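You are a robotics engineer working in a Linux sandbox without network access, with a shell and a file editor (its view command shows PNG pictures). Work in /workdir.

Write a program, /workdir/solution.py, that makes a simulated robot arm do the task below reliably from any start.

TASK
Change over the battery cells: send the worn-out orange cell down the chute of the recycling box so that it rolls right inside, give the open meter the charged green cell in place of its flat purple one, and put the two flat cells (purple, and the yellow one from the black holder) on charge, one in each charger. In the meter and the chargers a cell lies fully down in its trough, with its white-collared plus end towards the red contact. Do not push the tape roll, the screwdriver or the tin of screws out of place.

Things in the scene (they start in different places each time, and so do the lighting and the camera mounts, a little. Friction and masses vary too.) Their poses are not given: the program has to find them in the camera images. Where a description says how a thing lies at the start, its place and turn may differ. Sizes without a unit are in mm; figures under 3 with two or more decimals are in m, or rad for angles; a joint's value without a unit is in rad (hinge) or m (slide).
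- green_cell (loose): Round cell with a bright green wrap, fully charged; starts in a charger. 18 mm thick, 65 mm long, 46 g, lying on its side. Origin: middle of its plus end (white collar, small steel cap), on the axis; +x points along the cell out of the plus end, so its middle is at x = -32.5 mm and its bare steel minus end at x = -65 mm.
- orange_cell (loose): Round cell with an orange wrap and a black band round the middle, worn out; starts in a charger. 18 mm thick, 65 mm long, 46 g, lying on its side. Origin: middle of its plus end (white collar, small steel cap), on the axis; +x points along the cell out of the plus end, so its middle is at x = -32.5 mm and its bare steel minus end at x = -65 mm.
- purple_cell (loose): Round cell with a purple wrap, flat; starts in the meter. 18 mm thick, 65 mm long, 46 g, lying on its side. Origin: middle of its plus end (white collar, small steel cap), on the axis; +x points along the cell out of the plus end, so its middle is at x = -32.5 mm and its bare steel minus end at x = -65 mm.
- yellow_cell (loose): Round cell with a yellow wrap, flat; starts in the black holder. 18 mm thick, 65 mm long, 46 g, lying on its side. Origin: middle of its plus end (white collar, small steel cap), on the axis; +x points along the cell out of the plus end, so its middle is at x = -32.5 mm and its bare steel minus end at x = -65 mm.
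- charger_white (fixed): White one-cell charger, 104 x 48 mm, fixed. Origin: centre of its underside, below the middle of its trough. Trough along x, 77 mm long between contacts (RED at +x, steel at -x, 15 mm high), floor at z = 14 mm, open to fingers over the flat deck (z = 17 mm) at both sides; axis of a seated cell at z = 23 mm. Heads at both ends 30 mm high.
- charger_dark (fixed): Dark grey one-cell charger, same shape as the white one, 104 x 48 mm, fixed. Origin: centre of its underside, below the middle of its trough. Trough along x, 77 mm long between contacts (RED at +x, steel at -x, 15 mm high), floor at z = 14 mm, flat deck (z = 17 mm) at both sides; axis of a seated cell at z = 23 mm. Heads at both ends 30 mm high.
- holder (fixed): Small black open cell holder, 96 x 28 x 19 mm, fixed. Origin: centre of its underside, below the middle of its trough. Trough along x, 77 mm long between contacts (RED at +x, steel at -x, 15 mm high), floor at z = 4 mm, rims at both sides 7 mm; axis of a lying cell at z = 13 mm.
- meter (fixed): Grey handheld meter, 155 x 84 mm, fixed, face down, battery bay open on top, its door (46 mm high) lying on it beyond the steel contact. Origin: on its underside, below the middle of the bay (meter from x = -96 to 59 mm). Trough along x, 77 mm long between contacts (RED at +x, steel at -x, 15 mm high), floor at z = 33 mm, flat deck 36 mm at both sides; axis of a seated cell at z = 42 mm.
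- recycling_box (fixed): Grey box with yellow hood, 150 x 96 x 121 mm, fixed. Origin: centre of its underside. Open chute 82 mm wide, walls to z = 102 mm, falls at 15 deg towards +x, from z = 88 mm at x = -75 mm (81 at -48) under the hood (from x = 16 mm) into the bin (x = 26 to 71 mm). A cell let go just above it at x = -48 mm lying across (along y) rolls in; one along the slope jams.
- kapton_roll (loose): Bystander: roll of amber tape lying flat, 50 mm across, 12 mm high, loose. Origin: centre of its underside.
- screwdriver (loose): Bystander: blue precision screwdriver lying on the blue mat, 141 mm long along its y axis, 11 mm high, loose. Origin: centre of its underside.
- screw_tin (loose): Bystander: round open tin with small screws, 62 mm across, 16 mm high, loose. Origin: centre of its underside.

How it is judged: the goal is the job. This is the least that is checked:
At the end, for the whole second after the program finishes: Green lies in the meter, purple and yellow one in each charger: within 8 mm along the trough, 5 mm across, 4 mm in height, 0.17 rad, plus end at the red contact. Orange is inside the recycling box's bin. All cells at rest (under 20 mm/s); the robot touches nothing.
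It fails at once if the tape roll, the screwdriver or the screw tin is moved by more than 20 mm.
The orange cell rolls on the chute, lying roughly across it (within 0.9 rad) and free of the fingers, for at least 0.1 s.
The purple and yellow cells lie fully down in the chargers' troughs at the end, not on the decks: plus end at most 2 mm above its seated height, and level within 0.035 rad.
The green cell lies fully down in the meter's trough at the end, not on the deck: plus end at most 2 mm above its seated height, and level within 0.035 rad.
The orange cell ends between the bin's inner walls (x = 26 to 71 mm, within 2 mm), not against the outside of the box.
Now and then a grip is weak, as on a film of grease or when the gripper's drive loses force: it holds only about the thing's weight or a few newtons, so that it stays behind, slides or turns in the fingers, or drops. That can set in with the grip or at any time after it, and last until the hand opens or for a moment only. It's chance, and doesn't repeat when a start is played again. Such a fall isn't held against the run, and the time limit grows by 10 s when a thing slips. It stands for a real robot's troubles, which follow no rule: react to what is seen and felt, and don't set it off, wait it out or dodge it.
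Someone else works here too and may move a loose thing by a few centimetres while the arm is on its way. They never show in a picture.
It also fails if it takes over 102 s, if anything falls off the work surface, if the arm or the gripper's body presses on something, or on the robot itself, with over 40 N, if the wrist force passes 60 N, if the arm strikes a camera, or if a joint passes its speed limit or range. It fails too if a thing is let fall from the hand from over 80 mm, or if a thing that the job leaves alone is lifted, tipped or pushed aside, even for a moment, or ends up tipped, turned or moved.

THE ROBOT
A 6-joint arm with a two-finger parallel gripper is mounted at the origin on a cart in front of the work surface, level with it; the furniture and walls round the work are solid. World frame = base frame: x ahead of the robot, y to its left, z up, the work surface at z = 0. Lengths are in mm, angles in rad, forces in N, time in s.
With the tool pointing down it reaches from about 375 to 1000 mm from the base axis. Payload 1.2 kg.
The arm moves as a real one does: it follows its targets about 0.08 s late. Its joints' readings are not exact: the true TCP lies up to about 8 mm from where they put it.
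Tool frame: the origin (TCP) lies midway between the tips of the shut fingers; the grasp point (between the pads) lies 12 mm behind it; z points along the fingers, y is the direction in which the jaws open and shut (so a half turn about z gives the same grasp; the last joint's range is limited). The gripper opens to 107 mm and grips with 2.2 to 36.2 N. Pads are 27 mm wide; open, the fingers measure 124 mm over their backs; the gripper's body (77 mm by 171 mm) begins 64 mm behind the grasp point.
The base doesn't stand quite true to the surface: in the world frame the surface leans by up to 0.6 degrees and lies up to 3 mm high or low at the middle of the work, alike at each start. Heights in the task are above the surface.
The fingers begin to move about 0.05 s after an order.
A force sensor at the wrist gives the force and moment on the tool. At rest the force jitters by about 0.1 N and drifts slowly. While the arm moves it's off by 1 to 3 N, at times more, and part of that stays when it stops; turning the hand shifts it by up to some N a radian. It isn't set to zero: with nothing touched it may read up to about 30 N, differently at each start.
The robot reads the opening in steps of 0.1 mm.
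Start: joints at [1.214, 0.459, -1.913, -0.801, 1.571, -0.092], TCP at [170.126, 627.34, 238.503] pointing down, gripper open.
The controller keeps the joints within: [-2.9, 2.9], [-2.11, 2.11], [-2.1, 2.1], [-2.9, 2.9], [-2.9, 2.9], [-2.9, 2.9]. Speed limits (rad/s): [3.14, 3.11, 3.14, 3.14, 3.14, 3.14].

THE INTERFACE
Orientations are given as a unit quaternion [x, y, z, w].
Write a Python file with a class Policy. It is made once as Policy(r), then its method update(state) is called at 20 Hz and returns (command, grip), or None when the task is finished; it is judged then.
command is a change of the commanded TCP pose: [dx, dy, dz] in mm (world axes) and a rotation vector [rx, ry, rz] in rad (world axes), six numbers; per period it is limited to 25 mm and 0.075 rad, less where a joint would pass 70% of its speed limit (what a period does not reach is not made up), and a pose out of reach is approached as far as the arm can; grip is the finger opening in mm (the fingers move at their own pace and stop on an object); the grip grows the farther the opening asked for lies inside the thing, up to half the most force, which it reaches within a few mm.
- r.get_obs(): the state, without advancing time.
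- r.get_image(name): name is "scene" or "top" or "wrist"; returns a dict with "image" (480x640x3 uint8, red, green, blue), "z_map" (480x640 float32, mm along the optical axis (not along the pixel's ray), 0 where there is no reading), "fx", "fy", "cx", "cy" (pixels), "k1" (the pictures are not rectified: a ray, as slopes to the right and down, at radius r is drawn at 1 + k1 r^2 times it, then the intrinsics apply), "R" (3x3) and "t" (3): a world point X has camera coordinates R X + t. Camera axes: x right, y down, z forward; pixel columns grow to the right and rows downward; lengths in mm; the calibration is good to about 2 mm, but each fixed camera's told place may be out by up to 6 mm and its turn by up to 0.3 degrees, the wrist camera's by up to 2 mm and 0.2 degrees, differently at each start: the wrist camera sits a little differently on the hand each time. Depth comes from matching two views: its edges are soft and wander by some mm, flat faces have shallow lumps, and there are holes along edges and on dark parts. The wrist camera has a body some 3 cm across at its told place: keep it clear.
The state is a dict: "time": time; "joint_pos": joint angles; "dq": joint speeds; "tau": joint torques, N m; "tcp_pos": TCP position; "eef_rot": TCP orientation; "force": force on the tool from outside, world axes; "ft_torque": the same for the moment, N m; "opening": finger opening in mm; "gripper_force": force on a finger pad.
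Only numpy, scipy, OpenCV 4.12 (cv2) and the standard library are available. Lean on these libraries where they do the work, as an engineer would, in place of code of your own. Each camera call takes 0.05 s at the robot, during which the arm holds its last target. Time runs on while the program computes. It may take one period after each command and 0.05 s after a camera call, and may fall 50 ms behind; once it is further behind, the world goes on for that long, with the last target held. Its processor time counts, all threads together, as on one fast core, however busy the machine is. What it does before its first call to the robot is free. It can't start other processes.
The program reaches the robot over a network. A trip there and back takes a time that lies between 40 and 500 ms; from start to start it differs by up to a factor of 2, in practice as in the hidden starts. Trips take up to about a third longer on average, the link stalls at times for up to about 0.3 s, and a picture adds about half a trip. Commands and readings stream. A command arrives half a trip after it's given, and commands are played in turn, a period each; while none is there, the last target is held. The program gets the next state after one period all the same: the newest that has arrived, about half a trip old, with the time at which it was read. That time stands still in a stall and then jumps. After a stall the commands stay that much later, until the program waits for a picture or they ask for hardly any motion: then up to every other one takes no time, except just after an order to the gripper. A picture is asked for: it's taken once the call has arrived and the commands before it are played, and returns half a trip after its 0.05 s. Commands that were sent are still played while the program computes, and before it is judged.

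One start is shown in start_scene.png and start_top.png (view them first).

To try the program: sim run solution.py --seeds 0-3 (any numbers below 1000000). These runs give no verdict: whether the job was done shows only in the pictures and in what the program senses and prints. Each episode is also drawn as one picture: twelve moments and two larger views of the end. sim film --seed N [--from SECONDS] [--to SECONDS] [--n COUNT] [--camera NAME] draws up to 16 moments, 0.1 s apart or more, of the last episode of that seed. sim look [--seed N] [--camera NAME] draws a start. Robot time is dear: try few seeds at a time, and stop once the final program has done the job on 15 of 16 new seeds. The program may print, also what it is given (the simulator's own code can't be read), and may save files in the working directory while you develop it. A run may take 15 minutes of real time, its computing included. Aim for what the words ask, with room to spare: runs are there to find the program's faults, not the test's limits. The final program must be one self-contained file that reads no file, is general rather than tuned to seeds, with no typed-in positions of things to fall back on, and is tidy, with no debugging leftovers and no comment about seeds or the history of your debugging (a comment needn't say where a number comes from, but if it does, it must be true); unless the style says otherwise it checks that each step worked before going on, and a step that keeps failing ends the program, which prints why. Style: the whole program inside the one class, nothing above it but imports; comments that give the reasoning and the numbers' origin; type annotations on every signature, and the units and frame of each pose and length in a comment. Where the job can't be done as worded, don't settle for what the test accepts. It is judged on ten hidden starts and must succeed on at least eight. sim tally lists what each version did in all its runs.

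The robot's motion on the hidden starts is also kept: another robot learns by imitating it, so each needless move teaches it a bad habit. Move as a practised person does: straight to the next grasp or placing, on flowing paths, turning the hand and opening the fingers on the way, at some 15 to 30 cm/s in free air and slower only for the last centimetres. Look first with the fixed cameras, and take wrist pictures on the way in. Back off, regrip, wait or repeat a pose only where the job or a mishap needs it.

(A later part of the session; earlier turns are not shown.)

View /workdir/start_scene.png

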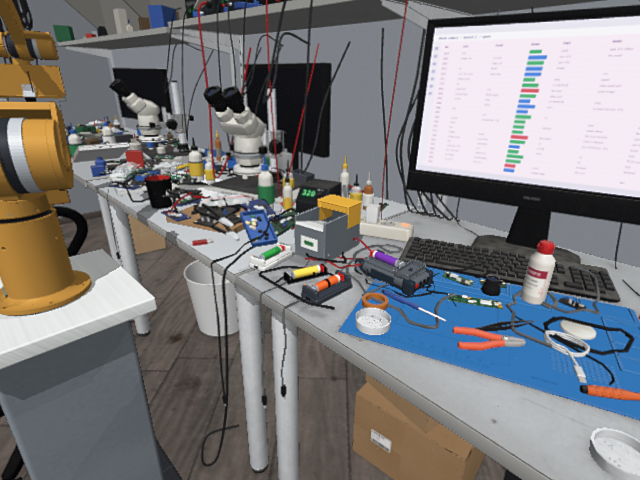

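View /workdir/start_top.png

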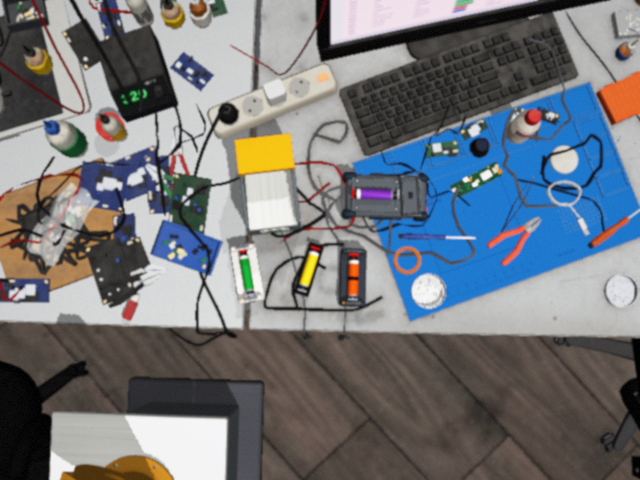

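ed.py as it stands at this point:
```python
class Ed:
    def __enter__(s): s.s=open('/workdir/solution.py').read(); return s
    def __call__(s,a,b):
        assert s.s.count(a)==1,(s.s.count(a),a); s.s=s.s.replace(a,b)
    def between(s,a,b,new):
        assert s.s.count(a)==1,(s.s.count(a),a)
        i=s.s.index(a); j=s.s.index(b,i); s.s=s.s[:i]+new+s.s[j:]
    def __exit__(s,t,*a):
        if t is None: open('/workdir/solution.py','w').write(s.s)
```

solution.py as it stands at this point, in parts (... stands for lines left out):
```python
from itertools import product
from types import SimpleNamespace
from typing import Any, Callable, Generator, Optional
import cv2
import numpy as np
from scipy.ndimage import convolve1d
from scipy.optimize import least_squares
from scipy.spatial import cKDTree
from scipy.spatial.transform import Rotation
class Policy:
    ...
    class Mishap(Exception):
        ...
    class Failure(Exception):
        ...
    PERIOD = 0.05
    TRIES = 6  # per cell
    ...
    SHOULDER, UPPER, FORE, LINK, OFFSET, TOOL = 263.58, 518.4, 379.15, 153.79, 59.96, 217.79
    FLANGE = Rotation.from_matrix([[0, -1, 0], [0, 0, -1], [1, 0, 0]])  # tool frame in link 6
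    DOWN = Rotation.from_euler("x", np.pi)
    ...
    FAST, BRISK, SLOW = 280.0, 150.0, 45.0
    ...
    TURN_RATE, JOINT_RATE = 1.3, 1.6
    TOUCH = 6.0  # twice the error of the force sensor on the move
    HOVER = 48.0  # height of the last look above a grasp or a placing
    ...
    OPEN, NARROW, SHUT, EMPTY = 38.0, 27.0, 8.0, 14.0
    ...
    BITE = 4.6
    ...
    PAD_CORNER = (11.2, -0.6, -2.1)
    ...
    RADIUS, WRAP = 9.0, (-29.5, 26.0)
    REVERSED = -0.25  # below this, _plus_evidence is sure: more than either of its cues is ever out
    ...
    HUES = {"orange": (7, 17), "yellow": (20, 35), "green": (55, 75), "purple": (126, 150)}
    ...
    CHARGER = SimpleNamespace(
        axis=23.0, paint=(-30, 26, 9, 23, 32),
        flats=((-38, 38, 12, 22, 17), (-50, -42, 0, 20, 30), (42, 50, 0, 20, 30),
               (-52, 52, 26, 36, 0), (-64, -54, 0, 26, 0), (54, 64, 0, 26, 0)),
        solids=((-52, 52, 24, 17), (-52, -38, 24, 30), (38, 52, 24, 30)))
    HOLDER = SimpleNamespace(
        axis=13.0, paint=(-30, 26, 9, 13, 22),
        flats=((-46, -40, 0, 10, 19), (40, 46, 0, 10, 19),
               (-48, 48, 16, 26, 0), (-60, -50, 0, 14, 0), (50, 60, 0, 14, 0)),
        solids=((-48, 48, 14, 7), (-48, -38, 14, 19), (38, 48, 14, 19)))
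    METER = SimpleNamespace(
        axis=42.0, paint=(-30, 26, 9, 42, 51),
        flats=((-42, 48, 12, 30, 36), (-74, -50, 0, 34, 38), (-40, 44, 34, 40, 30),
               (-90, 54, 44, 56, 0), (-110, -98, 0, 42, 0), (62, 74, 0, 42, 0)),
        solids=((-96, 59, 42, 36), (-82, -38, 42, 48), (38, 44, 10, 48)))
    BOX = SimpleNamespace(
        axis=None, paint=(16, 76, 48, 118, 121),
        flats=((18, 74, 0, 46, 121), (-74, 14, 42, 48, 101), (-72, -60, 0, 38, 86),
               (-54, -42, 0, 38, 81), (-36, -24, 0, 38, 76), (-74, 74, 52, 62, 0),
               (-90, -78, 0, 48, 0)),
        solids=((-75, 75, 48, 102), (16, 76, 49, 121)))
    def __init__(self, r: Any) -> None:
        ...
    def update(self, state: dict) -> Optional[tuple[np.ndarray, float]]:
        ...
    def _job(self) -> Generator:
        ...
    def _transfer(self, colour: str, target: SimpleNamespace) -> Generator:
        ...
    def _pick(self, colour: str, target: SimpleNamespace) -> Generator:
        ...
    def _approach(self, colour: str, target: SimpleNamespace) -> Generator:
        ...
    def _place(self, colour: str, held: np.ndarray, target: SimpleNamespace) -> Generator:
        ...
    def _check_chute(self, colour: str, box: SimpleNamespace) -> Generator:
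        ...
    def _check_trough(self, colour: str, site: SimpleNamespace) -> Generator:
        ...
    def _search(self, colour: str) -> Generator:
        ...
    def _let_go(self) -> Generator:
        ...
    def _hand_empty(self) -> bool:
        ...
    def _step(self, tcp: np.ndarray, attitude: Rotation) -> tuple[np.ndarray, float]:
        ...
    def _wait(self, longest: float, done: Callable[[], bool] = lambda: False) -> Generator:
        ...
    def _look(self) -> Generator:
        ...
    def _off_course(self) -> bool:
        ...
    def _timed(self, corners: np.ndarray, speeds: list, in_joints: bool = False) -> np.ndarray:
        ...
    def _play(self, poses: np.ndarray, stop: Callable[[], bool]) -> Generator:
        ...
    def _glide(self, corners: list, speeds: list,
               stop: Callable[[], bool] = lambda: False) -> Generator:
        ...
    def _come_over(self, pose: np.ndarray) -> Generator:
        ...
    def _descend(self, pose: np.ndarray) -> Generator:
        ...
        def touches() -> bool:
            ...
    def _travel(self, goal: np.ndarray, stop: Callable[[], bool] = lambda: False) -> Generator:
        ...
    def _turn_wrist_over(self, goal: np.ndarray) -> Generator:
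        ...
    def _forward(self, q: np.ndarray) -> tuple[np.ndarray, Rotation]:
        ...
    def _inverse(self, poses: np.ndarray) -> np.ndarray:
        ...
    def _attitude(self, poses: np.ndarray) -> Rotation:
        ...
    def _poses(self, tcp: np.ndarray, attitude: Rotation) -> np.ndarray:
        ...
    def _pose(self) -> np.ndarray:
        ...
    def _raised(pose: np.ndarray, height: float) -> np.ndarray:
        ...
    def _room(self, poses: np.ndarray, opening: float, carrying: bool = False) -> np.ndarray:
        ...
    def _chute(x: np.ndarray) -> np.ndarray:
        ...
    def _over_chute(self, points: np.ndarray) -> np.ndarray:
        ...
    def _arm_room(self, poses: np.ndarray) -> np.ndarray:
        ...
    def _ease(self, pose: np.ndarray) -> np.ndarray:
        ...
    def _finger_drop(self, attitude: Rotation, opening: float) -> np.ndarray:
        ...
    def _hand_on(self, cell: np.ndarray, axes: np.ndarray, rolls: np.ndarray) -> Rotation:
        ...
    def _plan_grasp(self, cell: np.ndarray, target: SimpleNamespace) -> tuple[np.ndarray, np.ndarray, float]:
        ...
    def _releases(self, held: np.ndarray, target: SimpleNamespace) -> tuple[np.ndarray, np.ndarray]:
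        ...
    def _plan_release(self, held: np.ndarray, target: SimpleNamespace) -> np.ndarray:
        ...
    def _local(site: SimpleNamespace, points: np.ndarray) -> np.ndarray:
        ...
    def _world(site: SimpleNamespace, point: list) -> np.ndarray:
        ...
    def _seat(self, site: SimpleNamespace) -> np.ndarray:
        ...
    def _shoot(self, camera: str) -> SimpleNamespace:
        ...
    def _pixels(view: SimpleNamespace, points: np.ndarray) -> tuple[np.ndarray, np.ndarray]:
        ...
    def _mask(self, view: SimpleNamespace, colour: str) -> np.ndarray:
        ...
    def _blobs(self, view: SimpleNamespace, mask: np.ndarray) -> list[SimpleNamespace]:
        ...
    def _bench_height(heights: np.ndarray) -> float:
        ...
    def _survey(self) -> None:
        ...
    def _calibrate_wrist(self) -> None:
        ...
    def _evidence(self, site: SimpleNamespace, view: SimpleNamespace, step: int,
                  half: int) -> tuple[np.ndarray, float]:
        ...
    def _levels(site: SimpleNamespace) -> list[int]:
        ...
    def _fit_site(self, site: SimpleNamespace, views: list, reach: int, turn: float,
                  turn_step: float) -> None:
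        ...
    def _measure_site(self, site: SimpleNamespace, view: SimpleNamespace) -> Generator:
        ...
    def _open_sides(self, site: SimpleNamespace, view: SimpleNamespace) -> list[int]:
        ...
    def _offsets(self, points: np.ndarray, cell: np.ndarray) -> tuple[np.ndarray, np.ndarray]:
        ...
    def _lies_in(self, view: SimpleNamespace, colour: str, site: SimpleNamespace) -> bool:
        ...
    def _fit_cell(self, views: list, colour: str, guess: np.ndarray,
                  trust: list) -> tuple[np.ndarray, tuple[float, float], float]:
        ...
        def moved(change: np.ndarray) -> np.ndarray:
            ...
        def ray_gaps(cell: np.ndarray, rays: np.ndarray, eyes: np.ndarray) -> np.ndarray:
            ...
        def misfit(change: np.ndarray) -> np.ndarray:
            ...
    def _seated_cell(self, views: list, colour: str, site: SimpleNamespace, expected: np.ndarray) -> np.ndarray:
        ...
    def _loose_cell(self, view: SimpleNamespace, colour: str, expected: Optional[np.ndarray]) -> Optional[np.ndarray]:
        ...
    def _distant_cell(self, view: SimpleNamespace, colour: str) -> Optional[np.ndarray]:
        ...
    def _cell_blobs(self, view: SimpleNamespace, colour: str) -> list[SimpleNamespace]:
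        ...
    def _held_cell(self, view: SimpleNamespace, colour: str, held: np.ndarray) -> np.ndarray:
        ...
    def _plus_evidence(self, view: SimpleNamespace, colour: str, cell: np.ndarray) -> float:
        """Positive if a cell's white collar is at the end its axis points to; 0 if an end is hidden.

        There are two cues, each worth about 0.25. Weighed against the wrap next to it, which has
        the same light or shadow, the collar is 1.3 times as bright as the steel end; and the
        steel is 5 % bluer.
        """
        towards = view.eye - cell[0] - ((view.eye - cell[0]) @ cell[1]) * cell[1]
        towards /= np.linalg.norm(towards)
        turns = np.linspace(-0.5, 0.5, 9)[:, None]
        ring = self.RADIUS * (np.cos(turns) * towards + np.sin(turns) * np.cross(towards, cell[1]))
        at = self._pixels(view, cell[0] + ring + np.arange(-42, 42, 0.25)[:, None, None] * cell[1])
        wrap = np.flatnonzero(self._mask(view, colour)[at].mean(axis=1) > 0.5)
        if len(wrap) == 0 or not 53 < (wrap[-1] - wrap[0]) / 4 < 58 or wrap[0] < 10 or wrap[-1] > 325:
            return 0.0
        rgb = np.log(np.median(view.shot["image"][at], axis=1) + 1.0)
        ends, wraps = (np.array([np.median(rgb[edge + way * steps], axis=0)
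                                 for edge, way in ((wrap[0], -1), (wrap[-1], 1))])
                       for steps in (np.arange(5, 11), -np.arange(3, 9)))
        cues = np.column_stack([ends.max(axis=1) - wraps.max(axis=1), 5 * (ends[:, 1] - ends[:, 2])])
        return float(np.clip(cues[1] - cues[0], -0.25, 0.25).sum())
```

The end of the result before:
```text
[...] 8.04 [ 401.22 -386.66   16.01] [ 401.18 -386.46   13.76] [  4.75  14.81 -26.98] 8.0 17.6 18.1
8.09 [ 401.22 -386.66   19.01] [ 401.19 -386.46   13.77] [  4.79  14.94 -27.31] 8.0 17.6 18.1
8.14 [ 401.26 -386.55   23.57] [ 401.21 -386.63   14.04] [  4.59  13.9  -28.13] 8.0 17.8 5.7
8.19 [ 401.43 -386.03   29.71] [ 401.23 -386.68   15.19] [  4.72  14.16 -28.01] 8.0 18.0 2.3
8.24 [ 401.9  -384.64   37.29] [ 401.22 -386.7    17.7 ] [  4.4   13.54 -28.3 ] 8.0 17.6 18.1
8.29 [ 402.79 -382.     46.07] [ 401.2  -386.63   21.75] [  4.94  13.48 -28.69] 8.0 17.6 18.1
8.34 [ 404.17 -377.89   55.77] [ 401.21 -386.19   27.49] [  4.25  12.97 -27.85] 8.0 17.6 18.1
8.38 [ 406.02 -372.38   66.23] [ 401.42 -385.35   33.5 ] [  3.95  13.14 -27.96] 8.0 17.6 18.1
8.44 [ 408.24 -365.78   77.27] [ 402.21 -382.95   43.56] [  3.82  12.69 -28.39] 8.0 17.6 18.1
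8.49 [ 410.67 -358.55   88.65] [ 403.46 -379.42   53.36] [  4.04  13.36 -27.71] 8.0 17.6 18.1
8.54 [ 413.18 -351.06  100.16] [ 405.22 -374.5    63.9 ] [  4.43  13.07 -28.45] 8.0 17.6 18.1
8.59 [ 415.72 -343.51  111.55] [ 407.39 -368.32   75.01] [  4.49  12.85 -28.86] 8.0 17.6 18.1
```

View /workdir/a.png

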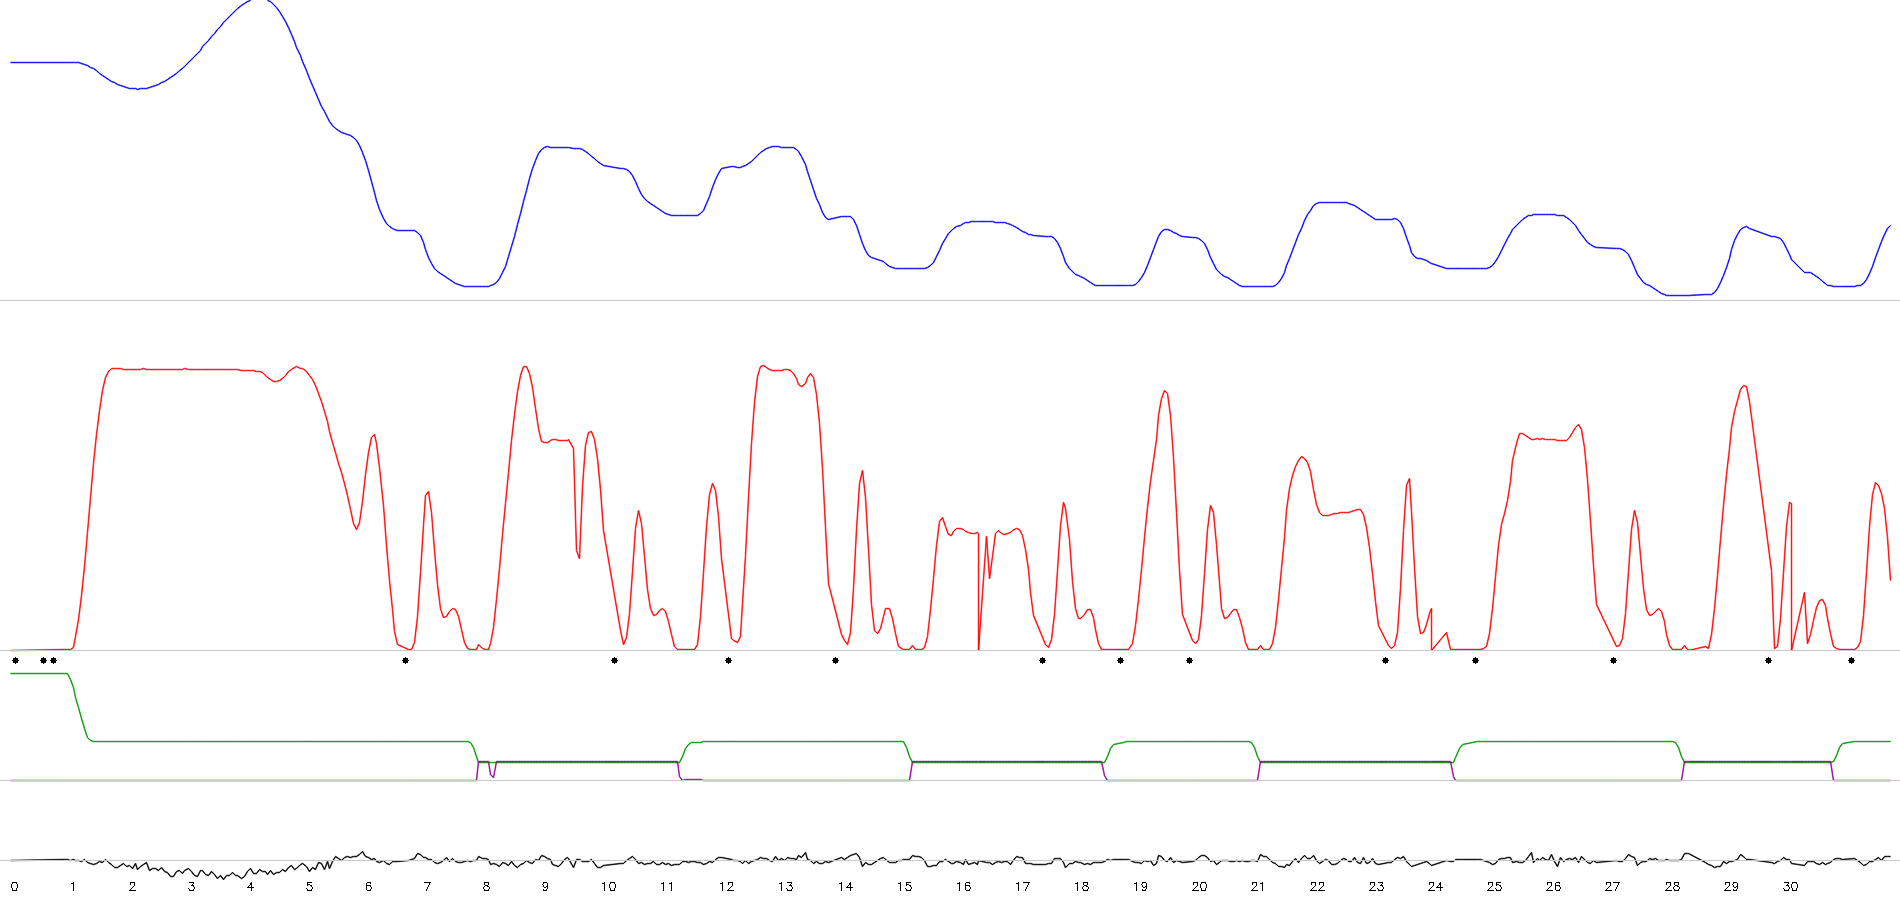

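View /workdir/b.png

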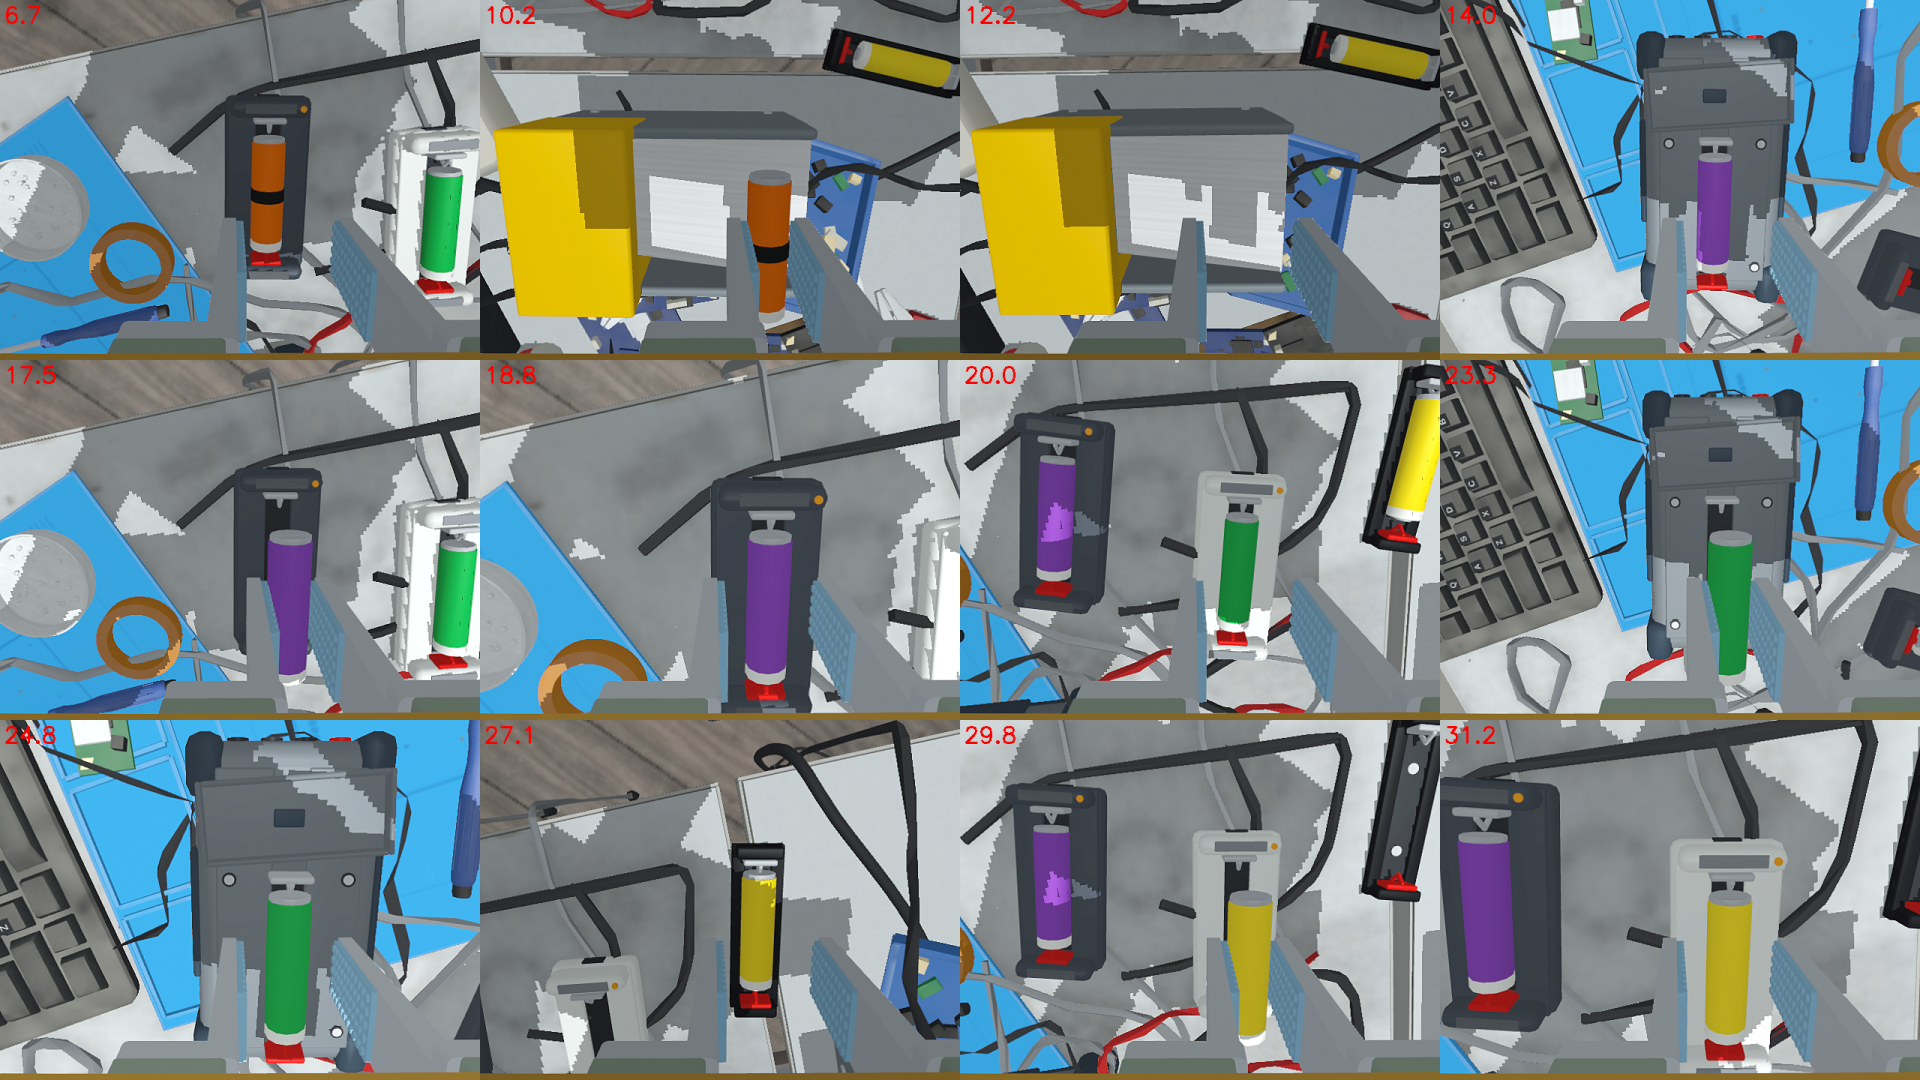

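```bash
cd /workdir; python3 - <<'E'
from ed import Ed
with Ed() as rep:
    rep("""        at = self._pixels(view, cell[0] + ring + np.arange(-42, 42, 0.25)[:, None, None] * cell[1])
""","""        # Lines along the side that faces the camera, less those that something covers near an end.
        along = np.arange(-42, 42, 0.25)
        lines = cell[0] + ring + along[:, None, None] * cell[1]
        covered = view.points[self._pixels(view, lines)][..., 2] > lines[..., 2] + 8
        lines = lines[:, ~covered[abs(abs(along) - 28) < 5].any(axis=0)]
        if lines.shape[1] < 2:
            return 0.0
        at = self._pixels(view, lines)
""")
E
sim run dev.py --seeds 2,5,7,19,31,49 | grep -v "drawn"
```

```text
seed 2: ran (32.4 s, 0.53 s of it while the program computed)
  peaks (forces smoothed over 0.04 s; joint_speed as a share of its limit): {'wrist_N': 6.89, 'joint_speed': 0.39}
  printed:
    6.3 seated orange [ 391.83 -379.33   17.34] -0.24 d [ 0.01  0.04 -0.04] 0.01 [0.68 0.02]  1
    9.7 held [ 0.   0.  -4.6 -1.   0.   0. ] -> [-0.06 -0.38 -4.78 -1.   -0.    0.  ] 
    9.7 plus 0.24
    13.4 seated purple [ 555.59 -115.33   35.23] 1.60 d [ 0.4   0.01 -0.08] 0.00 [0.94 0.03] H 1
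    16.8 held [ 0.   0.  -4.6 -1.   0.   0. ] -> [ 0.12 -0.36 -4.75 -1.   -0.   -0.  ] 
    18.3 placed purple [ 0.   -0.16  0.54] yaw 0.003 pitch -0.008 [-29.61  25.99]
    19.5 seated green [ 431.81 -282.62   17.23] -0.22 d [-0.05 -0.21 -0.12] 0.01 [0.55 0.02]  1
    23.0 held [ 0.   0.  -4.6 -1.   0.   0. ] -> [ 0.07 -0.42 -4.83 -1.   -0.    0.  ] 
    23.0 plus 0.13
    24.4 plus 0.00
    24.4 placed green [ 0.   -0.27  0.57] yaw -0.003 pitch 0.009 [-29.52  -8.24]
    26.5 seated yellow [ 393.24 -196.42    7.8 ] -0.26 d [0.   0.02 0.  ] -0.00 [0.7  0.02]  1
    28.9 held [ 0.   0.  -4.6 -1.   0.   0. ] -> [-0.15 -0.42 -4.82 -1.   -0.    0.  ] 
    30.3 placed yellow [ 0.  -0.   0.5] yaw 0.003 pitch -0.007 [-29.7   25.92]
    All four cells are in place after 31.1 s.
    pid 2460 mount [ 0.95 -0.08 -0.08] top [ -8.33  -4.5  -11.12]
seed 5: ran (32.2 s, 0.43 s of it while the program computed)
  peaks (forces smoothed over 0.04 s; joint_speed as a share of its limit): {'wrist_N': 2.11, 'joint_speed': 0.42}
  printed:
    6.2 seated orange [ 396.63 -294.49   20.2 ] -0.24 d [0.   0.01 0.07] 0.02 [0.64 0.02]  1
    9.5 held [ 0.   0.  -4.6 -1.   0.   0. ] -> [-0.49 -1.09 -2.31 -1.   -0.   -0.  ] 
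    9.5 plus 0.00
    13.2 seated purple [ 579.22 -122.55   37.81] 1.68 d [ 0.14  0.02 -0.04] 0.00 [0.86 0.02]  1
    16.7 held [ 0.   0.  -4.6 -1.   0.   0. ] -> [-0.21 -0.98 -4.43 -1.   -0.   -0.  ] 
    16.7 plus 0.00
    18.1 placed purple [-0.    0.05 -0.11] yaw 0.001 pitch -0.005 [-29.52  25.45]
    19.2 seated green [ 408.91 -187.97   20.26] -0.12 d [-0.05 -0.38 -0.08] 0.01 [0.56 0.02]  1
    22.6 held [ 0.   0.  -4.6 -1.   0.   0. ] -> [-0.31 -1.04 -4.61 -1.   -0.    0.  ] 
    22.6 plus 0.00
    23.9 placed green [ 0.    0.01 -0.2 ] yaw 0.000 pitch 0.002 [-29.48  38.55]
    26.1 seated yellow [ 396.77 -375.8    10.17] -0.11 d [-0.   -0.04  0.  ] -0.00 [0.66 0.02]  1
    28.8 held [ 0.   0.  -4.6 -1.   0.   0. ] -> [-0.32 -1.1  -2.27 -1.   -0.   -0.  ] 
    28.8 plus 0.00
    30.1 placed yellow [ 0.    0.05 -0.16] yaw 0.002 pitch -0.009 [-29.76  25.34]
    All four cells are in place after 30.9 s.
    pid 2461 mount [-1.64 -0.62 -1.28] top [-4.15 -4.04  4.63]
seed 7: ran (35.83 s, 0.55 s of it while the program computed)
  peaks (forces smoothed over 0.04 s; joint_speed as a share of its limit): {'wrist_N': 1.59, 'joint_speed': 0.5}
  printed:
    6.4 seated orange [ 398.36 -391.66   18.7 ] 0.15 d [ 0.04 -0.32  0.01] 0.01 [0.69 0.02]  1
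    9.6 held [ 0.   0.  -4.6 -1.   0.   0. ] -> [-0.02 -1.23 -4.97 -1.   -0.    0.  ] 
    9.6 plus 0.00
    13.2 seated purple [ 548.89 -432.68   36.42] 1.58 d [0.17 0.   0.05] 0.00 [0.75 0.01]  1
    16.5 held [ 0.   0.  -4.6 -1.   0.   0. ] -> [ 0.23 -1.09 -4.93 -1.   -0.   -0.01] 
    16.5 plus 0.00
    17.6 down [ 398.38 -390.56   14.37    3.29   -0.      0.01] left 0.0 dF [ 0.63 -0.16 -0.25] room [1.22] [109.32]
    17.9 plus -0.03
    17.9 placed purple [-0.   -0.02  0.21] yaw 0.001 pitch -0.004 [-29.64  25.75]
    21.1 seated green [519.28 -93.96  18.2 ] -0.14 d [ 0.6   0.98 -0.28] -0.00 [2.4  0.04] H 2
    25.9 held [ 0.   0.  -4.6 -1.   0.   0. ] -> [ 0.23 -1.2  -4.3  -1.   -0.    0.  ] 
    27.3 plus 0.18
    27.3 placed green [-0.   -0.03  0.07] yaw 0.001 pitch 0.007 [-29.43  25.87]
    29.2 seated yellow [ 400.2  -302.51    8.94] 0.15 d [-0.01  0.08  0.06] 0.00 [0.62 0.02]  1
    32.3 held [ 0.   0.  -4.6 -1.   0.   0. ] -> [-0.06 -1.12 -4.89 -1.   -0.   -0.  ] 
    33.7 plus 0.00
    33.7 placed yellow [ 0.    1.3  -1.03] yaw 0.072 pitch -0.054 [-29.92 -14.05]
    All four cells are in place after 34.5 s.
    pid 2458 mount [0.01 0.14 0.19] top [-8.26 -2.41  4.19]
seed 19: ran (34.45 s, 0.53 s of it while the program computed)
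  peaks (forces smoothed over 0.04 s; joint_speed as a share of its limit): {'wrist_N': 1.77, 'joint_speed': 0.5}
  printed:
    5.7 seated orange [ 436.04 -109.83   18.64] 0.00 d [ 0.75  1.94 -0.13] 0.06 [3.05 0.12] H 1
    9.2 held [ 0.   0.  -4.6 -1.   0.   0. ] -> [-0.43 -0.82 -2.33 -1.   -0.    0.  ] 
    9.2 plus 0.00
    12.6 seated purple [ 550.41 -427.32   36.1 ] 1.60 d [0.17 0.   0.01] 0.00 [0.76 0.02]  1
    14.7 s, purple cell: it slipped out of the fingers; trying again.
    15.0 seated purple [ 550.32 -427.64   36.13] 1.60 d [-0.09 -0.    0.02] 0.00 [0.76 0.02]  1
    18.6 held [ 0.   0.  -4.6 -1.   0.   0. ] -> [-0.44 -0.63 -4.64 -1.   -0.   -0.  ] 
    18.6 plus 0.00
    20.0 plus 0.00
    20.0 placed purple [-0.    0.73 -0.03] yaw 0.020 pitch -0.009 [-29.72  13.74]
    21.7 seated green [ 386.27 -360.41   18.55] -0.24 d [-0.1  -0.39 -0.06] 0.01 [0.5  0.02]  1
    25.0 held [ 0.   0.  -4.6 -1.   0.   0. ] -> [-0.15 -0.84 -4.62 -1.   -0.    0.  ] 
    26.6 plus 0.29
    26.6 placed green [-0.    0.02 -0.01] yaw -0.001 pitch -0.001 [-29.47  25.86]
    28.5 seated yellow [ 396.79 -259.47    8.73] -0.04 d [-0.   -0.    0.02] -0.01 [0.75 0.02]  1
    30.9 held [ 0.   0.  -4.6 -1.   0.   0. ] -> [-0.34 -0.72 -4.49 -1.   -0.    0.  ] 
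    30.9 plus 0.24
    32.3 placed yellow [0.   0.02 0.06] yaw 0.003 pitch -0.009 [-29.72  25.69]
    All four cells are in place after 33.1 s.
    pid 2459 mount [-0.14  1.1   0.13] top [-10.8  -10.44   5.03]
seed 31: ran (31.77 s, 0.46 s of it while the program computed)
  peaks (forces smoothed over 0.04 s; joint_speed as a share of its limit): {'wrist_N': 2.35, 'joint_speed': 0.43}
  printed:
    5.9 seated orange [ 401.31 -264.36   18.74] 0.15 d [ 0.   -0.03  0.03] 0.01 [0.65 0.02]  1
    9.2 held [ 0.   0.  -4.6 -1.   0.   0. ] -> [-0.19 -1.16 -4.71 -1.   -0.    0.  ] 
    9.2 plus 0.00
    13.1 seated purple [ 542.65 -123.64   36.52] 1.73 d [ 0.23  0.04 -0.05] -0.01 [0.81 0.02]  1
    16.5 held [ 0.   0.  -4.6 -1.   0.   0. ] -> [ 0.06 -1.15 -4.79 -1.   -0.   -0.01] 
    16.5 plus 0.00
    17.8 placed purple [-0.   -0.07  0.1 ] yaw 0.000 pitch -0.008 [-29.64  25.78]
    19.1 seated green [ 508.98 -331.21   17.71] 0.04 d [ 0.   -0.12 -0.04] 0.02 [0.55 0.02]  1
    22.3 held [ 0.   0.  -4.6 -1.   0.   0. ] -> [-0.15 -1.16 -4.71 -1.   -0.    0.  ] 
    22.3 plus 0.00
    23.7 placed green [-0.   -0.11  0.1 ] yaw -0.002 pitch 0.005 [-29.53  25.61]
    25.7 seated yellow [ 399.74 -190.44    8.93] 0.11 d [ 0.02 -0.15  0.07] -0.01 [0.66 0.02]  1
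    28.3 held [ 0.   0.  -4.6 -1.   0.   0. ] -> [-0.12 -1.13 -4.68 -1.   -0.    0.  ] 
    28.3 plus 0.00
    29.7 placed yellow [ 0.   -0.08  0.05] yaw 0.002 pitch -0.008 [-29.65  25.8 ]
    All four cells are in place after 30.4 s.
    pid 2505 mount [-1.38 -1.83  0.32] top [-9.35 -4.83 -5.8 ]
seed 49: ran (31.28 s, 0.14 s of it while the program computed)
  peaks (forces smoothed over 0.04 s; joint_speed as a share of its limit): {'wrist_N': 8.73, 'joint_speed': 0.41}
  printed:
    6.2 seated orange [ 398.72 -296.81   17.09] 0.23 d [ 0.07 -0.3   0.05] 0.01 [0.59 0.02]  1
    9.2 held [ 0.   0.  -4.6 -1.   0.   0. ] -> [-0.21  0.22 -4.52 -1.   -0.    0.  ] 
    9.2 plus 0.00
    12.7 seated purple [ 577.13 -224.17   34.63] 1.58 d [0.03 0.   0.06] 0.01 [0.41 0.01]  1
    15.8 held [ 0.   0.  -4.6 -1.   0.   0. ] -> [-0.32  0.22 -4.13 -1.   -0.   -0.01] 
    17.2 placed purple [-0.    0.09  0.2 ] yaw 0.003 pitch -0.007 [-29.59  25.94]
    18.4 seated green [ 394.87 -190.15   17.27] 0.02 d [ 0.02 -0.76 -0.12] -0.00 [1.15 0.02]  1
    19.7 down [ 394.87 -190.15   12.67    3.16    0.      0.  ] left 1.0 dF [-0.34 -0.87  0.48] room [1.1] [64.24]
    21.8 held [ 0.   0.  -4.6 -1.   0.   0. ] -> [ 2.11  0.08 -3.83 -1.    0.    0.  ] 
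    23.2 placed green [-0.    0.03  0.08] yaw -0.003 pitch 0.002 [-29.38  25.98]
    24.9 seated yellow [ 391.48 -377.25    6.94] 0.31 d [ 0.03 -0.08  0.01] 0.01 [0.6  0.02]  1
    27.7 held [ 0.   0.  -4.6 -1.   0.   0. ] -> [-0.04  0.14 -4.29 -1.   -0.    0.  ] 
    27.7 plus 0.00
    29.1 plus 0.00
    29.1 placed yellow [-0.   -0.08  0.15] yaw 0.033 pitch -0.009 [-29.7   25.85]
    All four cells are in place after 29.9 s.
    pid 2513 mount [-1.11  0.17  1.4 ] top [-6.34 -0.39  1.54]
6 run
```

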